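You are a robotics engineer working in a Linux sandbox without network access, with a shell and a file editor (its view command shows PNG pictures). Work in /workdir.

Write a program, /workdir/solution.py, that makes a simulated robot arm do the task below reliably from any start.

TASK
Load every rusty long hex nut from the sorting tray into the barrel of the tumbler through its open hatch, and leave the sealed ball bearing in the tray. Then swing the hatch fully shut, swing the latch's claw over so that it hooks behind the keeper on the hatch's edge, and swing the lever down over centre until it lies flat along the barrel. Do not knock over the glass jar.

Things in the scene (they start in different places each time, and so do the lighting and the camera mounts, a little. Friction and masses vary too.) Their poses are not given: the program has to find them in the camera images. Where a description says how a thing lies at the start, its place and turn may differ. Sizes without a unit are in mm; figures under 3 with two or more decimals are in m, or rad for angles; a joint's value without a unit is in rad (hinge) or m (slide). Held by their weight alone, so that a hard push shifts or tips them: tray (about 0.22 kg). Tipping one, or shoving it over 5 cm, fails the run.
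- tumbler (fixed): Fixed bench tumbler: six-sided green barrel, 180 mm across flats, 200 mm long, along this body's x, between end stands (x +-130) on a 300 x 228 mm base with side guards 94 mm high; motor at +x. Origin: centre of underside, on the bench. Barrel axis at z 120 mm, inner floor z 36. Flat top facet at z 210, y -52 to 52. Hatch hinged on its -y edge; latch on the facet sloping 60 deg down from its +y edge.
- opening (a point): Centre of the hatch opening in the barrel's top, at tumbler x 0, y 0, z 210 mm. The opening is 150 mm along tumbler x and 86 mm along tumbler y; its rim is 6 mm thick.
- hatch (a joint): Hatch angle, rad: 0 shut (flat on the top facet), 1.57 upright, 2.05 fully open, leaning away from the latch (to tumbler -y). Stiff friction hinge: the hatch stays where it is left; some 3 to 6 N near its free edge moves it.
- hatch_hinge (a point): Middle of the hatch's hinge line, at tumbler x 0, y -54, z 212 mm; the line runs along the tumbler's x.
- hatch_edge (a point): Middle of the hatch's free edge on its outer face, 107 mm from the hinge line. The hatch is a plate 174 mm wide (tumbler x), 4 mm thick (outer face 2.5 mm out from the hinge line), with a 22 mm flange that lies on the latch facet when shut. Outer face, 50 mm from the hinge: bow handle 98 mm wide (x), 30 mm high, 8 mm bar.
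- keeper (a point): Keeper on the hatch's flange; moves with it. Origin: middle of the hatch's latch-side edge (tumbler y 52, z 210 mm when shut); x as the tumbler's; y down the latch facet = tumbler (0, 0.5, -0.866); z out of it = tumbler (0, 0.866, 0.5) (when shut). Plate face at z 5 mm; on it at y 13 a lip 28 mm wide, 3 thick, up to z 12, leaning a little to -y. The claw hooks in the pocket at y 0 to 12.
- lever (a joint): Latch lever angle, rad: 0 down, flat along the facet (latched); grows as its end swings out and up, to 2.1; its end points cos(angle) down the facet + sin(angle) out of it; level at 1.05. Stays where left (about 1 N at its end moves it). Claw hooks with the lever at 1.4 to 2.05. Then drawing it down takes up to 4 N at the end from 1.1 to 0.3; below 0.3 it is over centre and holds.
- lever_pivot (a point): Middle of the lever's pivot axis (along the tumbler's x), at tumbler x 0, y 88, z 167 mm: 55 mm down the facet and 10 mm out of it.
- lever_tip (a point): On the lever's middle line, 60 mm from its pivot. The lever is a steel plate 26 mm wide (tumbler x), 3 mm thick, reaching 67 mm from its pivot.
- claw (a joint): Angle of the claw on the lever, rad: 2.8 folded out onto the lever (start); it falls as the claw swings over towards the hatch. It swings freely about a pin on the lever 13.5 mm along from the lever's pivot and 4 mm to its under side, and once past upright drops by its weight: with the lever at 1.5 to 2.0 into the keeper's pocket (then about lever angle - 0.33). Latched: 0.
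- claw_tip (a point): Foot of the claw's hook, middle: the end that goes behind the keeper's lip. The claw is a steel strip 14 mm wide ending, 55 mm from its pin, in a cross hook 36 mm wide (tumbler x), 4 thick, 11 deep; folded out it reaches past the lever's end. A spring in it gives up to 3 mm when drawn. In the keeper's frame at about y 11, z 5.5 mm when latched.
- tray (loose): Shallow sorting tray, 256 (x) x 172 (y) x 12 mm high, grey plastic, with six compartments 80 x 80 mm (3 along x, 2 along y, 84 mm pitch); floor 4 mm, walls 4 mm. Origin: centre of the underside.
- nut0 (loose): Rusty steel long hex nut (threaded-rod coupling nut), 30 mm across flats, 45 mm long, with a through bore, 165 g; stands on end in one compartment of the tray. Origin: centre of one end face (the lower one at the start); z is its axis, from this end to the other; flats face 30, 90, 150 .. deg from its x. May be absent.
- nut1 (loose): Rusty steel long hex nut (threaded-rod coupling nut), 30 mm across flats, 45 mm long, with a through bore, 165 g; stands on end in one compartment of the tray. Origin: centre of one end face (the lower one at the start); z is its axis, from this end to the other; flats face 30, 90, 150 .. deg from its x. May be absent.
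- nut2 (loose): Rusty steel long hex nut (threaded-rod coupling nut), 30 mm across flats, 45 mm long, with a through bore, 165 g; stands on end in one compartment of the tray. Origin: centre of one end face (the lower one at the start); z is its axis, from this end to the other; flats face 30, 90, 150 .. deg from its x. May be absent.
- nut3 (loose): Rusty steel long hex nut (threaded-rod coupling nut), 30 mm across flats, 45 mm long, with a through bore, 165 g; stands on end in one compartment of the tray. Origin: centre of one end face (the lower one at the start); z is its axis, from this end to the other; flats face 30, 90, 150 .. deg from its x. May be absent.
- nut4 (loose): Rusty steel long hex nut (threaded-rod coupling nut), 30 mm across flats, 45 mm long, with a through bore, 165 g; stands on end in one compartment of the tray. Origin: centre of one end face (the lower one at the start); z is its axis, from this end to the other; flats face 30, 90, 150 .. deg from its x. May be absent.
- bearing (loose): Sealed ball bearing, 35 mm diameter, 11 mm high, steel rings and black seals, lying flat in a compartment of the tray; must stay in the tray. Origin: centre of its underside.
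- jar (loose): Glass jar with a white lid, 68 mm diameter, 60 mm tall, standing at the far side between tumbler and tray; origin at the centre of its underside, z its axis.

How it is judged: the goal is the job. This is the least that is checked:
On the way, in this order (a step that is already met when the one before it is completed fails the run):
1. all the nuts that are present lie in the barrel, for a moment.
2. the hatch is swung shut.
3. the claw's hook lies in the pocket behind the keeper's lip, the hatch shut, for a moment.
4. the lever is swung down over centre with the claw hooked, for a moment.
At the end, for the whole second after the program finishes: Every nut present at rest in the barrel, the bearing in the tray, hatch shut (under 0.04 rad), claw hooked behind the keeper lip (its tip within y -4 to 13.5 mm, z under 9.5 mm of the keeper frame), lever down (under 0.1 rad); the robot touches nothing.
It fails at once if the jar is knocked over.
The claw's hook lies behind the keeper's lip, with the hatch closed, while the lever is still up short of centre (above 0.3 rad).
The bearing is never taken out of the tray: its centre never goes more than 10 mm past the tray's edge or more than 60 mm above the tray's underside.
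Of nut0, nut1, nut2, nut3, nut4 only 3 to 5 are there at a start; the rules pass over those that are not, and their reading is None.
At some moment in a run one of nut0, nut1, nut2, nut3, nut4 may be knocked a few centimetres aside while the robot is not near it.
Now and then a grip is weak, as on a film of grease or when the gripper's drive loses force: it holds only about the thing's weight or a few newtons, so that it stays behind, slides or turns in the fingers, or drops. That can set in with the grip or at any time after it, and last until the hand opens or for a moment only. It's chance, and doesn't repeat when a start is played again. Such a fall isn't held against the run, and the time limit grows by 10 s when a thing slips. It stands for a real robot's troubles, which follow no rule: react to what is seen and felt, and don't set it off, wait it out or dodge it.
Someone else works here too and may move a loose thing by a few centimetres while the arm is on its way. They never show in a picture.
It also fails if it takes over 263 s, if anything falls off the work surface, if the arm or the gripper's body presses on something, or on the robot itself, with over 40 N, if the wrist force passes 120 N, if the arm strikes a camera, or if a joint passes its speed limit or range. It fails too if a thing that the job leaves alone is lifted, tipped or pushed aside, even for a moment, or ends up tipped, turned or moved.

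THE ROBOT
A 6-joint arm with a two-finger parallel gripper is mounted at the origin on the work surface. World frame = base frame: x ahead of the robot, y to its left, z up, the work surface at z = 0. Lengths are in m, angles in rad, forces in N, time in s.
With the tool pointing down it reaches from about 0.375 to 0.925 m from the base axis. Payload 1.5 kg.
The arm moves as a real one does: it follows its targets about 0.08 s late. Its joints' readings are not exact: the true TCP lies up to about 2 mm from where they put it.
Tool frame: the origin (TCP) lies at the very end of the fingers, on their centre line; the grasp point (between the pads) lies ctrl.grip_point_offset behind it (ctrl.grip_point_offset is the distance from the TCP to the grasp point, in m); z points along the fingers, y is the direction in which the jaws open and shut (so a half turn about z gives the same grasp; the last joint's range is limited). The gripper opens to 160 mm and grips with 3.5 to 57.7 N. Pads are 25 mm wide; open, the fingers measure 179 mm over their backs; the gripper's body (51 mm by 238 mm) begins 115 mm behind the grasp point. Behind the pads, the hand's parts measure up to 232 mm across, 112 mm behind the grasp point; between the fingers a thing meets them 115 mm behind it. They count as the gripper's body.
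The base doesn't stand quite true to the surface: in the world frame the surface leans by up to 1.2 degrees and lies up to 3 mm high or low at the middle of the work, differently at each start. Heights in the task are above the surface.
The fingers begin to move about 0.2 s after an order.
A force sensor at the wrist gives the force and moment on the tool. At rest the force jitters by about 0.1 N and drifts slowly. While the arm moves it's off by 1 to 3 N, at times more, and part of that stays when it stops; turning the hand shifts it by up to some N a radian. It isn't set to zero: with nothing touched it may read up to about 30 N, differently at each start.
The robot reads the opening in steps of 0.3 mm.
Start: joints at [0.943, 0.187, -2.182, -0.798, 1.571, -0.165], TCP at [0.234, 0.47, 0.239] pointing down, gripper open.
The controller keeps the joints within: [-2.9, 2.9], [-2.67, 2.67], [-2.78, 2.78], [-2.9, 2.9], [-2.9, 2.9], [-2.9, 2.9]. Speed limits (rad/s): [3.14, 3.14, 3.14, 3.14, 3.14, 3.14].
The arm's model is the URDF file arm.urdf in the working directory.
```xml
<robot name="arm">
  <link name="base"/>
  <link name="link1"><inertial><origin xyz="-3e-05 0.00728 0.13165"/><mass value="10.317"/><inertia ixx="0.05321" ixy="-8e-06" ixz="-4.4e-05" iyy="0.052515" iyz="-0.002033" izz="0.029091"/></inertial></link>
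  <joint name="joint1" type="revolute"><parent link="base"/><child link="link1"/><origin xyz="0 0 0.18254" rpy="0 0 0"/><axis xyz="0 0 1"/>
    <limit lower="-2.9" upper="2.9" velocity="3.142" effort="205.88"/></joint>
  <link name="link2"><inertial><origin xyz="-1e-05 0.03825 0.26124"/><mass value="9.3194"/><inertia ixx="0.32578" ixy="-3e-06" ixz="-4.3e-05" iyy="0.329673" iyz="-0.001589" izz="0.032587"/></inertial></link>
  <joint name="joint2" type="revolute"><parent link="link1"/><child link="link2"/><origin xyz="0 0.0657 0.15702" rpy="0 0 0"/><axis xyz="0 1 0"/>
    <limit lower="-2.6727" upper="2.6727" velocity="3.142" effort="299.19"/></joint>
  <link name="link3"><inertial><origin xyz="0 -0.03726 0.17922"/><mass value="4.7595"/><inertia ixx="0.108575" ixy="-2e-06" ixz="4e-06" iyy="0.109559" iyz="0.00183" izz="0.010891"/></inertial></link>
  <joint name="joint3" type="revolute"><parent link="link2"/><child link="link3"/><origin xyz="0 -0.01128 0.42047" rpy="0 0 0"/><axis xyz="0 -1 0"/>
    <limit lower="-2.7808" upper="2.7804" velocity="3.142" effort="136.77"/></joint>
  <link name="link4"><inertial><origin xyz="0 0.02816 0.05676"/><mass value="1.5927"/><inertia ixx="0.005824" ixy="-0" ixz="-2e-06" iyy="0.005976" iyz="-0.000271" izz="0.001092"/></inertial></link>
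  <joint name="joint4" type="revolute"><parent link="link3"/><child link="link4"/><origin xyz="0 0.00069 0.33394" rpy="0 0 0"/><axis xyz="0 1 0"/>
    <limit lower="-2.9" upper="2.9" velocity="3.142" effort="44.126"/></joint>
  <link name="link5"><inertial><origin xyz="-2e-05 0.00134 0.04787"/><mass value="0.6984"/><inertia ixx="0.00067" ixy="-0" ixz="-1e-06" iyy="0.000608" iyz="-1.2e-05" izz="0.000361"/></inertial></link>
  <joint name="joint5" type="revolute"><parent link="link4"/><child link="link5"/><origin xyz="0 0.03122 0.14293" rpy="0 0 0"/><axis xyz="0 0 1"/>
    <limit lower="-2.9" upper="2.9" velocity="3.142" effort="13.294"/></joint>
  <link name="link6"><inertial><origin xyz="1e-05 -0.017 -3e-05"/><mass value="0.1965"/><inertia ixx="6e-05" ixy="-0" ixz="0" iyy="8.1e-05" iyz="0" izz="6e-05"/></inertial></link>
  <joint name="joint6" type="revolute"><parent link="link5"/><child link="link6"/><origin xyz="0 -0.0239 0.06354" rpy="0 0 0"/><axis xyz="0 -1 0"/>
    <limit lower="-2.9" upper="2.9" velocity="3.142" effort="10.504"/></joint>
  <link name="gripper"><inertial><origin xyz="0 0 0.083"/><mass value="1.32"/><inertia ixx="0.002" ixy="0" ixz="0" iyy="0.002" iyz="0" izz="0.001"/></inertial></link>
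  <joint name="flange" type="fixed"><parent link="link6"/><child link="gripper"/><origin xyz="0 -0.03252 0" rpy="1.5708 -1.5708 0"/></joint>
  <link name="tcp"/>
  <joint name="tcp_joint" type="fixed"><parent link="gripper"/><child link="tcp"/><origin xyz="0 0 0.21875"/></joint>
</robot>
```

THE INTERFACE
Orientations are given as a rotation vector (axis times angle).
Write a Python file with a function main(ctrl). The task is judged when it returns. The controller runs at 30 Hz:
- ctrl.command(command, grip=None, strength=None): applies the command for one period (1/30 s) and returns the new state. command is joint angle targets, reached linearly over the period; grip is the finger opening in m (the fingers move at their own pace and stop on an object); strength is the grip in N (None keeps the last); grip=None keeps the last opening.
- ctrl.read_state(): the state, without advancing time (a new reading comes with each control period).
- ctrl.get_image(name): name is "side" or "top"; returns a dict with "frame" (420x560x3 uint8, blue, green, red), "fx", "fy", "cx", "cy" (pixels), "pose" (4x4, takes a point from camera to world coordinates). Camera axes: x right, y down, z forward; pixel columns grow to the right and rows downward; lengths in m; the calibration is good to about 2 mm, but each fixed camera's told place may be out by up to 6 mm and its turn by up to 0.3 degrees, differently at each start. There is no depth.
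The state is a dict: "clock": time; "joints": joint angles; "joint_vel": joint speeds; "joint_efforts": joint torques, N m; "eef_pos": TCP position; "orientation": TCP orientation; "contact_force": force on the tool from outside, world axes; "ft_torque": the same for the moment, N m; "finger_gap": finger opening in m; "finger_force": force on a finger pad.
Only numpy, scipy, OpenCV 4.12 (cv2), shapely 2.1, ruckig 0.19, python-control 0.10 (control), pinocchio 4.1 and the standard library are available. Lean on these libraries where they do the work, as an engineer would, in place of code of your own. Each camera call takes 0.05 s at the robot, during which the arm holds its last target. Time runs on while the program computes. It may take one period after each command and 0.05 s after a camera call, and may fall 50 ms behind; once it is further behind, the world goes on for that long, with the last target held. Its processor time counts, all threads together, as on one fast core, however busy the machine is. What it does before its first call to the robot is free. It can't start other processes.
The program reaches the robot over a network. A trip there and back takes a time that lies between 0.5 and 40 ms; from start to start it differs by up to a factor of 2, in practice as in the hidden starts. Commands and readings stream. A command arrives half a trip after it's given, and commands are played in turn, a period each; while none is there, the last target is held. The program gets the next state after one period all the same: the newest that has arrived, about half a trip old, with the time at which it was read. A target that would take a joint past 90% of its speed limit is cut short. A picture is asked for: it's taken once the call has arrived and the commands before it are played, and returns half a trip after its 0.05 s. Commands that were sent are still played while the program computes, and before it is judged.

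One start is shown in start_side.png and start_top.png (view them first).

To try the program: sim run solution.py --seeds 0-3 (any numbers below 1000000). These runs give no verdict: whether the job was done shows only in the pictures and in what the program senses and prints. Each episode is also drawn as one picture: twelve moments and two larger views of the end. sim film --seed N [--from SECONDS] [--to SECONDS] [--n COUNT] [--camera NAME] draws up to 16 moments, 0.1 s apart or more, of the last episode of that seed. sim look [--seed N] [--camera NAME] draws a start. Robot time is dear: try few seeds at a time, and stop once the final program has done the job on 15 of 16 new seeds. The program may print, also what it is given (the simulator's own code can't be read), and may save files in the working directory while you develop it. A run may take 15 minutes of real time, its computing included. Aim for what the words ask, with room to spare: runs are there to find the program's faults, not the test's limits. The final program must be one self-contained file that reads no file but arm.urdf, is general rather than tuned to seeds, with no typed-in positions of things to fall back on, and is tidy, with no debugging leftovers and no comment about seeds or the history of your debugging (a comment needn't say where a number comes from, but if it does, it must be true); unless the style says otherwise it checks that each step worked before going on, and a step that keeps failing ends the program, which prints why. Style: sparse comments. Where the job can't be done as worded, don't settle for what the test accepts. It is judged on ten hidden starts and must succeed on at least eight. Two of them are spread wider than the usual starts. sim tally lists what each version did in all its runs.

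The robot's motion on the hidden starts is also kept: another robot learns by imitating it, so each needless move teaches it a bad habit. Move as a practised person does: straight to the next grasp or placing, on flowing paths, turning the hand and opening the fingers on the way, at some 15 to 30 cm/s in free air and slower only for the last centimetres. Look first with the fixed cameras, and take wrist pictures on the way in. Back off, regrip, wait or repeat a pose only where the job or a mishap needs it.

View /workdir/start_side.png

View /workdir/start_top.png

```bash
cd /workdir; ls -la; sim --help; cat arm.urdf | head -50; nproc; python -V
```

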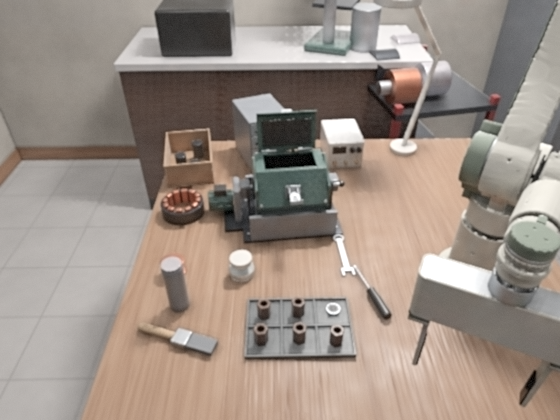

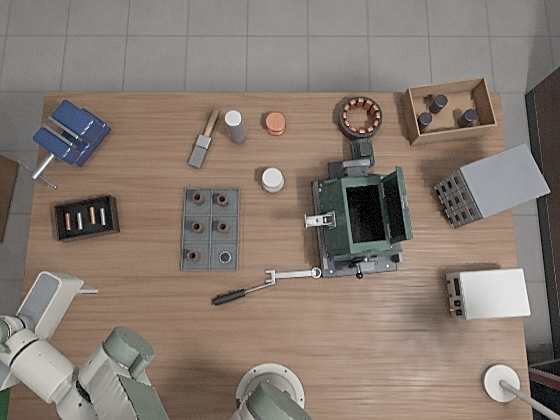

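```text
total 664
drwxr-xr-x  3 agent agent   4096 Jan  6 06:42 .
drwxr-xr-x 23 root  root    4096 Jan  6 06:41 ..
-rw-r--r--  1 agent agent   3054 Jan  1  1970 arm.urdf
drwxr-xr-x  2 agent agent   4096 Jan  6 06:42 pics
-rw-r--r--  1 agent agent 297715 Jan  1  1970 start_side.png
-rw-r--r--  1 agent agent 364063 Jan  1  1970 start_top.png
usage: sim [-h] {run,look,film,tally} ...

positional arguments:
  {run,look,film,tally}

options:
  -h, --help            show this help message and exit
<robot name="arm">
  <link name="base"/>
  <link name="link1"><inertial><origin xyz="-3e-05 0.00728 0.13165"/><mass value="10.317"/><inertia ixx="0.05321" ixy="-8e-06" ixz="-4.4e-05" iyy="0.052515" iyz="-0.002033" izz="0.029091"/></inertial></link>
  <joint name="joint1" type="revolute"><parent link="base"/><child link="link1"/><origin xyz="0 0 0.18254" rpy="0 0 0"/><axis xyz="0 0 1"/>
    <limit lower="-2.9" upper="2.9" velocity="3.142" effort="205.88"/></joint>
  <link name="link2"><inertial><origin xyz="-1e-05 0.03825 0.26124"/><mass value="9.3194"/><inertia ixx="0.32578" ixy="-3e-06" ixz="-4.3e-05" iyy="0.329673" iyz="-0.001589" izz="0.032587"/></inertial></link>
  <joint name="joint2" type="revolute"><parent link="link1"/><child link="link2"/><origin xyz="0 0.0657 0.15702" rpy="0 0 0"/><axis xyz="0 1 0"/>
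    <limit lower="-2.6727" upper="2.6727" velocity="3.142" effort="299.19"/></joint>
  <link name="link3"><inertial><origin xyz="0 -0.03726 0.17922"/><mass value="4.7595"/><inertia ixx="0.108575" ixy="-2e-06" ixz="4e-06" iyy="0.109559" iyz="0.00183" izz="0.010891"/></inertial></link>
  <joint name="joint3" type="revolute"><parent link="link2"/><child link="link3"/><origin xyz="0 -0.01128 0.42047" rpy="0 0 0"/><axis xyz="0 -1 0"/>
    <limit lower="-2.7808" upper="2.7804" velocity="3.142" effort="136.77"/></joint>
  <link name="link4"><inertial><origin xyz="0 0.02816 0.05676"/><mass value="1.5927"/><inertia ixx="0.005824" ixy="-0" ixz="-2e-06" iyy="0.005976" iyz="-0.000271" izz="0.001092"/></inertial></link>
  <joint name="joint4" type="revolute"><parent link="link3"/><child link="link4"/><origin xyz="0 0.00069 0.33394" rpy="0 0 0"/><axis xyz="0 1 0"/>
    <limit lower="-2.9" upper="2.9" velocity="3.142" effort="44.126"/></joint>
  <link name="link5"><inertial><origin xyz="-2e-05 0.00134 0.04787"/><mass value="0.6984"/><inertia ixx="0.00067" ixy="-0" ixz="-1e-06" iyy="0.000608" iyz="-1.2e-05" izz="0.000361"/></inertial></link>
  <joint name="joint5" type="revolute"><parent link="link4"/><child link="link5"/><origin xyz="0 0.03122 0.14293" rpy="0 0 0"/><axis xyz="0 0 1"/>
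    <limit lower="-2.9" upper="2.9" velocity="3.142" effort="13.294"/></joint>
  <link name="link6"><inertial><origin xyz="1e-05 -0.017 -3e-05"/><mass value="0.1965"/><inertia ixx="6e-05" ixy="-0" ixz="0" iyy="8.1e-05" iyz="0" izz="6e-05"/></inertial></link>
  <joint name="joint6" type="revolute"><parent link="link5"/><child link="link6"/><origin xyz="0 -0.0239 0.06354" rpy="0 0 0"/><axis xyz="0 -1 0"/>
    <limit lower="-2.9" upper="2.9" velocity="3.142" effort="10.504"/></joint>
  <link name="gripper"><inertial><origin xyz="0 0 0.083"/><mass value="1.32"/><inertia ixx="0.002" ixy="0" ixz="0" iyy="0.002" iyz="0" izz="0.001"/></inertial></link>
  <joint name="flange" type="fixed"><parent link="link6"/><child link="gripper"/><origin xyz="0 -0.03252 0" rpy="1.5708 -1.5708 0"/></joint>
  <link name="tcp"/>
  <joint name="tcp_joint" type="fixed"><parent link="gripper"/><child link="tcp"/><origin xyz="0 0 0.21875"/></joint>
</robot>4
Python 3.13.15
```

```bash
cd /workdir; for c in run look film tally; do sim $c --help; done; ls pics; sim look --seed 1; sim look --seed 2 --camera top; ls pics; python -c "import matplotlib" ; pip list 2>/dev/null
```

```text
usage: sim run [-h] [--seeds SEEDS] [--film] program

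positional arguments:
  program

options:
  -h, --help     show this help message and exit
  --seeds SEEDS
  --film
usage: sim look [-h] [--seed SEED] [--camera CAMERA]

options:
  -h, --help       show this help message and exit
  --seed SEED
  --camera CAMERA
usage: sim film [-h] [--seed SEED] [--from START] [--to STOP] [--n N]
                [--camera CAMERA]

options:
  -h, --help       show this help message and exit
  --seed SEED
  --from START
  --to STOP
  --n N
  --camera CAMERA
usage: sim tally [-h] [program]

positional arguments:
  program

options:
  -h, --help  show this help message and exit
picture: /workdir/pics/look_1.png
picture: /workdir/pics/look_2.png
look_1.png
look_2.png
```

View /workdir/pics/look_1.png

View /workdir/pics/look_2.png

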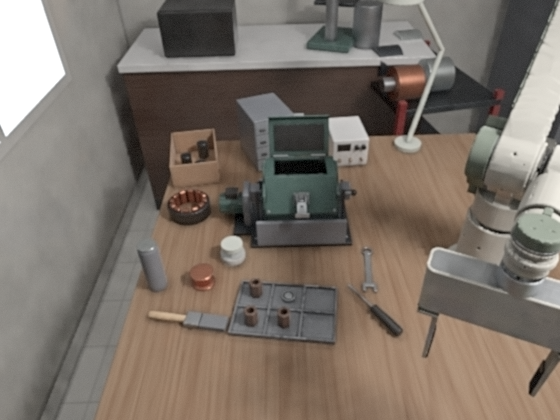

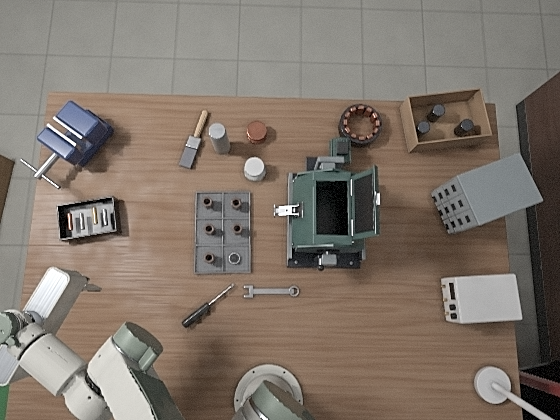

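```bash
cd /workdir; mkdir -p dev data; cat > dev/cap.py <<'E'
import numpy as np, pickle, time, os
def main(ctrl):
    s=ctrl.read_state()
    d={'state':s,'off':ctrl.grip_point_offset}
    for n in ('top','side'):
        d[n]=[ctrl.get_image(n) for _ in range(3)]
    k=len([f for f in os.listdir('data') if f.startswith('cap')])
    name='data/cap_%d.pkl'%int(abs(d['top'][0]['pose'][0,3])*1e7)
    pickle.dump(d,open(name,'wb'))
    print(name,s,ctrl.grip_point_offset,[a for a in dir(ctrl) if a[0]!='_'],ctrl.read_state()['clock'])
    for n in ('top','side'):
        print({k:v for k,v in d[n][0].items() if k!='frame'})
E
time sim run dev/cap.py --seeds 0-3; ls data pics
```

```text
seed 0: ran (1.72 s)
  peaks (forces smoothed over 0.04 s; joint_speed as a share of its limit): {'wrist_N': 0.04, 'joint_speed': 0.0}
  printed:
    data/cap_3140818.pkl {'clock': 0.0, 'joints': array([ 0.94281745,  0.18701523, -2.18157595, -0.79186201,  1.57090251,
           -0.16520856]), 'joint_vel': array([ 0.0006473 , -0.00021595, -0.00086493, -0.00118971, -0.00102995,
            0.00017262]), 'joint_efforts': array([-2.14958732e-01, -3.46081095e+01,  2.15390724e+01, -5.00174569e+00,
           -2.36275540e-02,  5.84498286e-03]), 'eef_pos': array([0.23338751, 0.4684517 , 0.23726813]), 'orientation': array([ 2.66983459,  1.65166681, -0.00868099]), 'contact_force': array([  4.776751  ,   9.25715294, -15.51059391]), 'ft_torque': array([ 0.21956848, -0.27592154, -0.09624556]), 'finger_force': 0.0, 'finger_gap': 0.159929} 0.0115 ['Unreachable', 'command', 'get_image', 'grip_point_offset', 'read_state'] 0.4167
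    {'fx': 430.69873624656583, 'fy': 430.69873624656583, 'cx': 282.41602259300214, 'cy': 207.12987704684556, 'pose': array([[-0.00728867, -0.98078407,  0.19496021,  0.31408185],
           [-0.99992925,  0.00898125,  0.00779908, -0.04106024],
           [-0.0094002 , -0.19488957, -0.98078014,  1.32143496],
           [ 0.        ,  0.        ,  0.        ,  1.        ]])}
    {'fx': 454.7816526656446, 'fy': 454.7816526656446, 'cx': 285.8692649622281, 'cy': 212.85481224263853, 'pose': array([[-0.99983653, -0.01685913, -0.00653324,  0.5464334 ],
           [-0.00541034,  0.62374921, -0.78160582,  0.86343811],
           [ 0.0172523 , -0.7814427 , -0.62373846,  0.90771803],
           [ 0.        ,  0.        ,  0.        ,  1.        ]])}
seed 1: ran (1.73 s)
  peaks (forces smoothed over 0.04 s; joint_speed as a share of its limit): {'wrist_N': 0.43, 'joint_speed': 0.0}
  printed:
    data/cap_3183477.pkl {'clock': 0.0, 'joints': array([ 0.94294866,  0.19230094, -2.18959957, -0.79187194,  1.57097899,
           -0.1651978 ]), 'joint_vel': array([-0.00054966, -0.00064686,  0.00108713, -0.00193185,  0.00034197,
            0.00114416]), 'joint_efforts': array([-5.43859673e-01, -3.11910778e+01,  1.97302119e+01, -5.10198497e+00,
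           -3.14393018e-02,  1.36095640e-02]), 'eef_pos': array([0.23054044, 0.4646803 , 0.23106722]), 'orientation': array([ 2.66541204,  1.64915016, -0.02799925]), 'contact_force': array([ 1.39960587, -8.77075772, -3.99814981]), 'ft_torque': array([-0.0886852 ,  0.0425433 , -0.11291597]), 'finger_force': 0.0, 'finger_gap': 0.159929} 0.0115 ['Unreachable', 'command', 'get_image', 'grip_point_offset', 'read_state'] 0.425
    {'fx': 430.69873624656583, 'fy': 430.69873624656583, 'cx': 282.41602259300214, 'cy': 207.12987704684556, 'pose': array([[-4.14050815e-02, -9.81484595e-01,  1.87012323e-01,
             3.18347794e-01],
           [-9.99114354e-01,  4.20756547e-02, -3.83955224e-04,
            -1.43060274e-02],
           [-7.49181979e-03, -1.86862594e-01, -9.82357493e-01,
             1.34347523e+00],
           [ 0.00000000e+00,  0.00000000e+00,  0.00000000e+00,
             1.00000000e+00]])}
    {'fx': 454.7816526656446, 'fy': 454.7816526656446, 'cx': 285.8692649622281, 'cy': 212.85481224263853, 'pose': array([[-9.99676651e-01,  1.60596253e-02, -1.97150234e-02,
             5.60742848e-01],
           [ 2.54253555e-02,  6.19681406e-01, -7.84441525e-01,
             8.88813434e-01],
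           [-3.80803520e-04, -7.84689138e-01, -6.19889355e-01,
             9.08083286e-01],
           [ 0.00000000e+00,  0.00000000e+00,  0.00000000e+00,
             1.00000000e+00]])}
seed 2: ran (1.7 s)
  peaks (forces smoothed over 0.04 s; joint_speed as a share of its limit): {'wrist_N': 0.04, 'joint_speed': 0.0}
  printed:
    data/cap_3028171.pkl {'clock': 0.0, 'joints': array([ 0.9427962 ,  0.18701919, -2.18157871, -0.79187238,  1.57087877,
           -0.16519449]), 'joint_vel': array([-0.00016283, -0.00031292,  0.0011962 ,  0.00078195,  0.00064556,
           -0.00095807]), 'joint_efforts': array([ 2.43282966e-02, -3.48287001e+01,  2.14622476e+01, -4.99357966e+00,
           -1.61685711e-02, -1.03874771e-02]), 'eef_pos': array([0.23340336, 0.46844375, 0.23726701]), 'orientation': array([ 2.66984625,  1.65160897, -0.00866151]), 'contact_force': array([ -0.35646373,  -3.38689513, -13.2963068 ]), 'ft_torque': array([ 0.13395642,  0.17154562, -0.04616373]), 'finger_force': 0.0, 'finger_gap': 0.159929} 0.0115 ['Unreachable', 'command', 'get_image', 'grip_point_offset', 'read_state'] 0.3917
    {'fx': 430.69873624656583, 'fy': 430.69873624656583, 'cx': 282.41602259300214, 'cy': 207.12987704684556, 'pose': array([[ 0.0142682 , -0.97923159,  0.20224223,  0.30281718],
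           [-0.99979821, -0.01683227, -0.01096392, -0.01747968],
           [ 0.01414041, -0.20204498, -0.97927416,  1.34397678],
           [ 0.        ,  0.        ,  0.        ,  1.        ]])}
    {'fx': 454.7816526656446, 'fy': 454.7816526656446, 'cx': 285.8692649622281, 'cy': 212.85481224263853, 'pose': array([[-9.99882701e-01, -9.08820143e-03,  1.23283378e-02,
             5.38670929e-01],
           [-1.52935970e-02,  6.36063088e-01, -7.71485485e-01,
             8.78743464e-01],
           [-8.30185104e-04, -7.71583536e-01, -6.36127470e-01,
             9.43333274e-01],
           [ 0.00000000e+00,  0.00000000e+00,  0.00000000e+00,
             1.00000000e+00]])}
seed 3: ran (1.77 s)
  peaks (forces smoothed over 0.04 s; joint_speed as a share of its limit): {'wrist_N': 0.13, 'joint_speed': 0.0}
  printed:
    data/cap_2939220.pkl {'clock': 0.0, 'joints': array([ 0.94262547,  0.18706935, -2.18957712, -0.79191793,  1.57073485,
           -0.16519856]), 'joint_vel': array([-0.0007721 ,  0.00102864, -0.00018043,  0.00213426, -0.00027292,
           -0.00076718]), 'joint_efforts': array([ 6.08311107e-01, -3.53289886e+01,  1.94168258e+01, -4.96360071e+00,
            3.01539305e-02, -2.18029436e-03]), 'eef_pos': array([0.23108876, 0.46503963, 0.23376361]), 'orientation': array([ 2.66724583,  1.64969424, -0.02018099]), 'contact_force': array([ 4.35290169, -0.04480059,  0.35318697]), 'ft_torque': array([-0.00440397, -0.05698149, -0.0231015 ]), 'finger_force': 0.0, 'finger_gap': 0.159929} 0.0115 ['Unreachable', 'command', 'get_image', 'grip_point_offset', 'read_state'] 0.4583
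    {'fx': 430.69873624656583, 'fy': 430.69873624656583, 'cx': 282.41602259300214, 'cy': 207.12987704684556, 'pose': array([[ 0.02327181, -0.98178445,  0.18856756,  0.29392204],
           [-0.99966264, -0.02067641,  0.01571948, -0.02335105],
           [-0.01153424, -0.18886977, -0.9819344 ,  1.33934095],
           [ 0.        ,  0.        ,  0.        ,  1.        ]])}
    {'fx': 454.7816526656446, 'fy': 454.7816526656446, 'cx': 285.8692649622281, 'cy': 212.85481224263853, 'pose': array([[-0.99991703,  0.0083117 ,  0.00984101,  0.50785477],
           [-0.00293137,  0.59710223, -0.80215979,  0.89217775],
           [-0.0125434 , -0.80212209, -0.59702832,  0.89852188],
           [ 0.        ,  0.        ,  0.        ,  1.        ]])}
4 run
data:
cap_2939220.pkl
cap_3028171.pkl
cap_3140818.pkl
cap_3183477.pkl

pics:
look_1.png
look_2.png

real	0m8.218s
user	0m0.046s
sys	0m0.004s
```

```bash
cd /workdir; cat > dev/v.py <<'E'
import pickle,glob,cv2,numpy as np
def proj(c,P):
    T=np.linalg.inv(c['pose']);p=np.atleast_2d(P)@T[:3,:3].T+T[:3,3]
    return np.c_[c['fx']*p[:,0]/p[:,2]+c['cx'],c['fy']*p[:,1]/p[:,2]+c['cy']]
def crop(im,u,v,w,h,s):
    M=np.array([[s,0,-(u-w/2)*s],[0,s,-(v-h/2)*s]],float)
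    return cv2.warpAffine(im,M,(int(w*s),int(h*s)),flags=cv2.INTER_CUBIC)
if __name__=='__main__':
  for k,f in enumerate(sorted(glob.glob('data/cap*'))):
    d=pickle.load(open(f,'rb'))
    rows=[]
    for P in ([0.55,-0.16,0.13],[0.55,0.17,0.02]):
        r=[]
        for n in ('top','side'):
            c=d[n][0];u,v=proj(c,P)[0]
            im=np.mean([x['frame'] for x in d[n]],0)
            im=(255*(im/255)**0.7).astype(np.uint8)
            r.append(crop(im,u,v,160,150 if P[1]<0 else 110,5))
        rows.append(np.hstack(r))
    cv2.imwrite(f'pics/c{k}.png',np.vstack(rows))
    print(f,[np.std(d[n][0]['frame'].astype(float)-d[n][1]['frame']) for n in('top','side')])
E
python dev/v.py
```

View /workdir/pics/c0.png

View /workdir/pics/c2.png

```text
data/cap_2939220.pkl [np.float64(4.082693776875507), np.float64(2.1158415793375727)]
data/cap_3028171.pkl [np.float64(4.482342839417059), np.float64(1.8636740854822773)]
data/cap_3140818.pkl [np.float64(3.8657959778592983), np.float64(1.7999843526499055)]
data/cap_3183477.pkl [np.float64(4.018697137702432), np.float64(2.310783181264011)]
```

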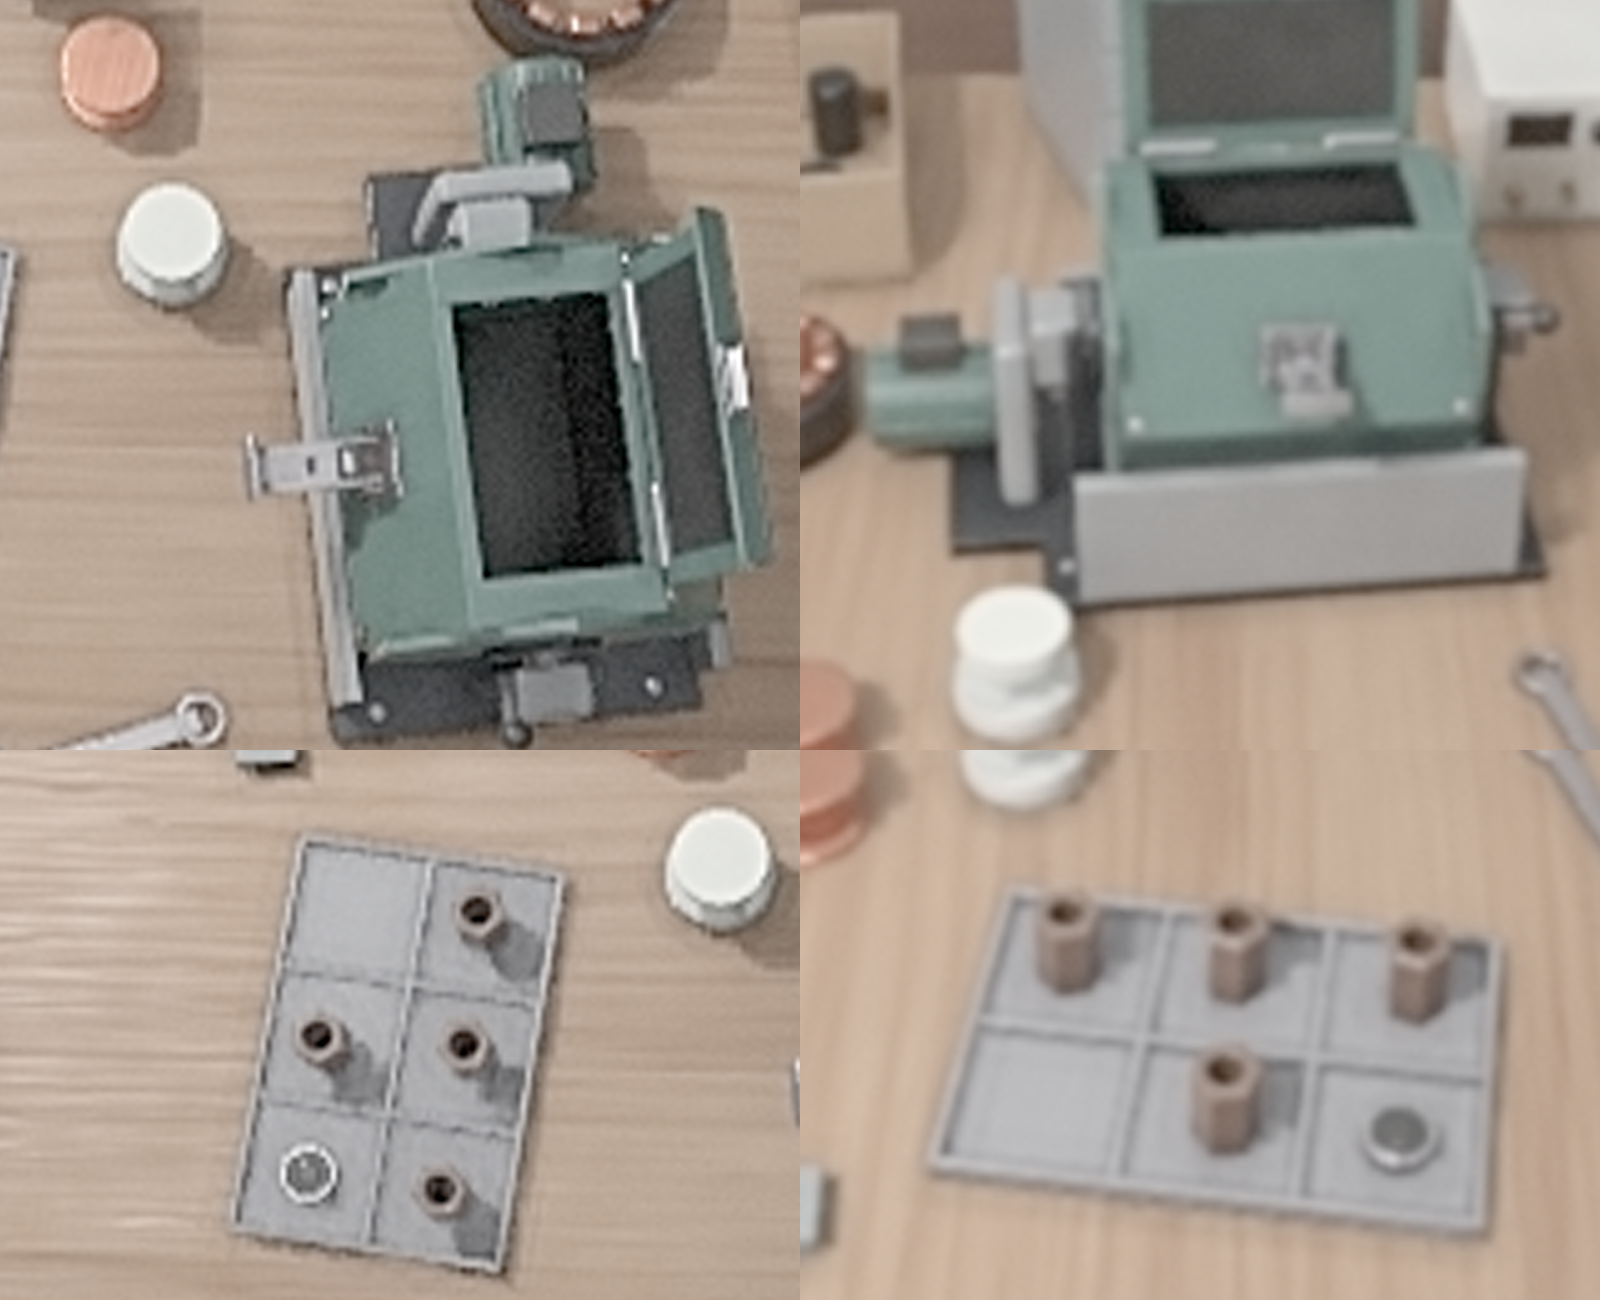

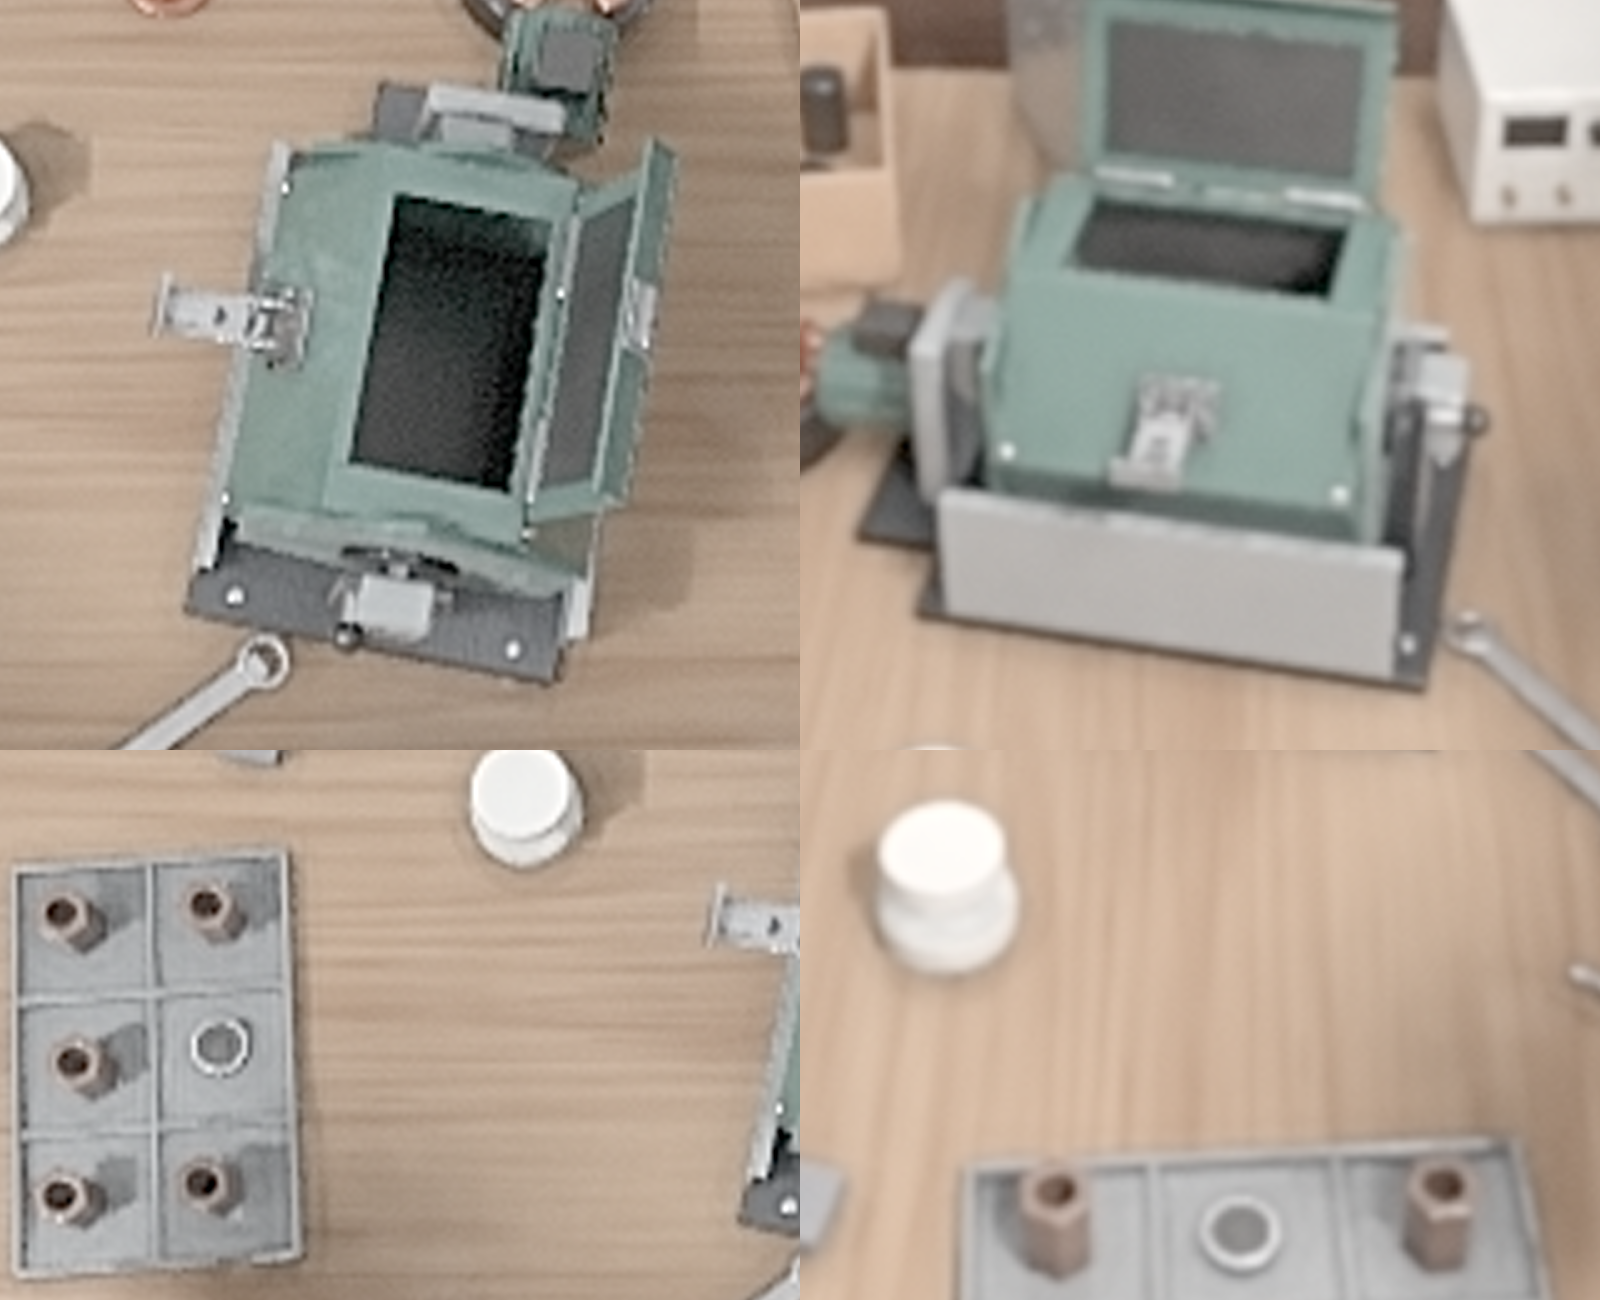

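```bash
cd /workdir; cat > dev/t1.py <<'E'
import sys; sys.path.insert(0,'dev')
from v import *
def rect(c,im,z,x0,y0,w,h,res):
    X,Y=np.meshgrid(x0+np.arange(w)*res,y0+np.arange(h)*res)
    uv=proj(c,np.c_[X.ravel(),Y.ravel(),np.full(X.size,z)]).reshape(h,w,2).astype(np.float32)
    return cv2.remap(im,uv,None,cv2.INTER_LINEAR)
def rough(c,im):
    r=rect(c,im,.21,.2,-.6,400,600,.002)
    b,g,rr=[r[...,i] for i in range(3)]
    green=((g-rr)>0.12*g+2)&(g>=b-2)
    gm=cv2.morphologyEx(green.astype(np.uint8),cv2.MORPH_OPEN,np.ones((3,3)))
    lv=np.median(g[gm>0])
    dark=cv2.morphologyEx(((g<0.55*lv)).astype(np.uint8),cv2.MORPH_OPEN,np.ones((7,7)))
    best=None
    for k in cv2.findContours(dark,cv2.RETR_EXTERNAL,cv2.CHAIN_APPROX_NONE)[0]:
        (u,v),(w,h),a=cv2.minAreaRect(k)
        if w<h:w,h,a=h,w,a+90
        e=abs(w-75)+abs(h-43)
        if best is None or e<best[0]:best=(e,.2+u*.002,-.6+v*.002,np.radians((a+90)%180-90),w*2,h*2,lv)
    return best
if __name__=='__main__':
  out=[]
  for k,f in enumerate(sorted(glob.glob('data/cap*'))):
    d=pickle.load(open(f,'rb'));r=[]
    b=rough(d['top'][0],d['top'][0]['frame'].astype(np.float32));print(np.round(b,3))
    _,x,y,a=b[:4]
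    R=np.array([[np.cos(a),-np.sin(a),0],[np.sin(a),np.cos(a),0],[0,0,1]])
    W=lambda P:np.array(P)/1000@R.T+[x,y,0]
    for n in('top','side'):
        c=d[n][0];u,v=proj(c,W([0,90,180]))[0]
        im=np.mean([x['frame'] for x in d[n]],0);im=(255*(im/255)**0.7).astype(np.uint8)
        s=8;im=crop(im,u,v,100,60,s)
        def dr(P,col):
            p=(proj(c,W(P))-[u-50,v-30])*s
            cv2.polylines(im,[np.int32(p*16)],True,col,1,cv2.LINE_AA,4)
        dr([[-75,-43,210],[75,-43,210],[75,43,210],[-75,43,210]],(0,0,255))
        for la,col in((1.0,(255,0,0)),(1.5,(0,255,255)),(2.0,(255,0,255))):
            e=la-1.047;p=[88.2+67*np.cos(e),167.4+67*np.sin(e)]
            dr([[-13,88.2,167.4],[13,88.2,167.4],[13,*p],[-13,*p]],col)
        r.append(im)
    out.append(np.hstack(r))
  cv2.imwrite('pics/t.png',np.vstack(out))
E
python dev/t1.py
```

View /workdir/pics/t.png

```text
[ 1.60500e+00  5.04000e-01 -2.28000e-01  1.11000e-01  1.48420e+02
  8.43700e+01  1.08645e+02]
[  2.      0.54   -0.162   0.    148.     84.    105.101]
[  1.311   0.552  -0.18   -0.197 148.264  85.114 125.871]
[  5.      0.49   -0.201   0.    144.     82.    102.352]
```

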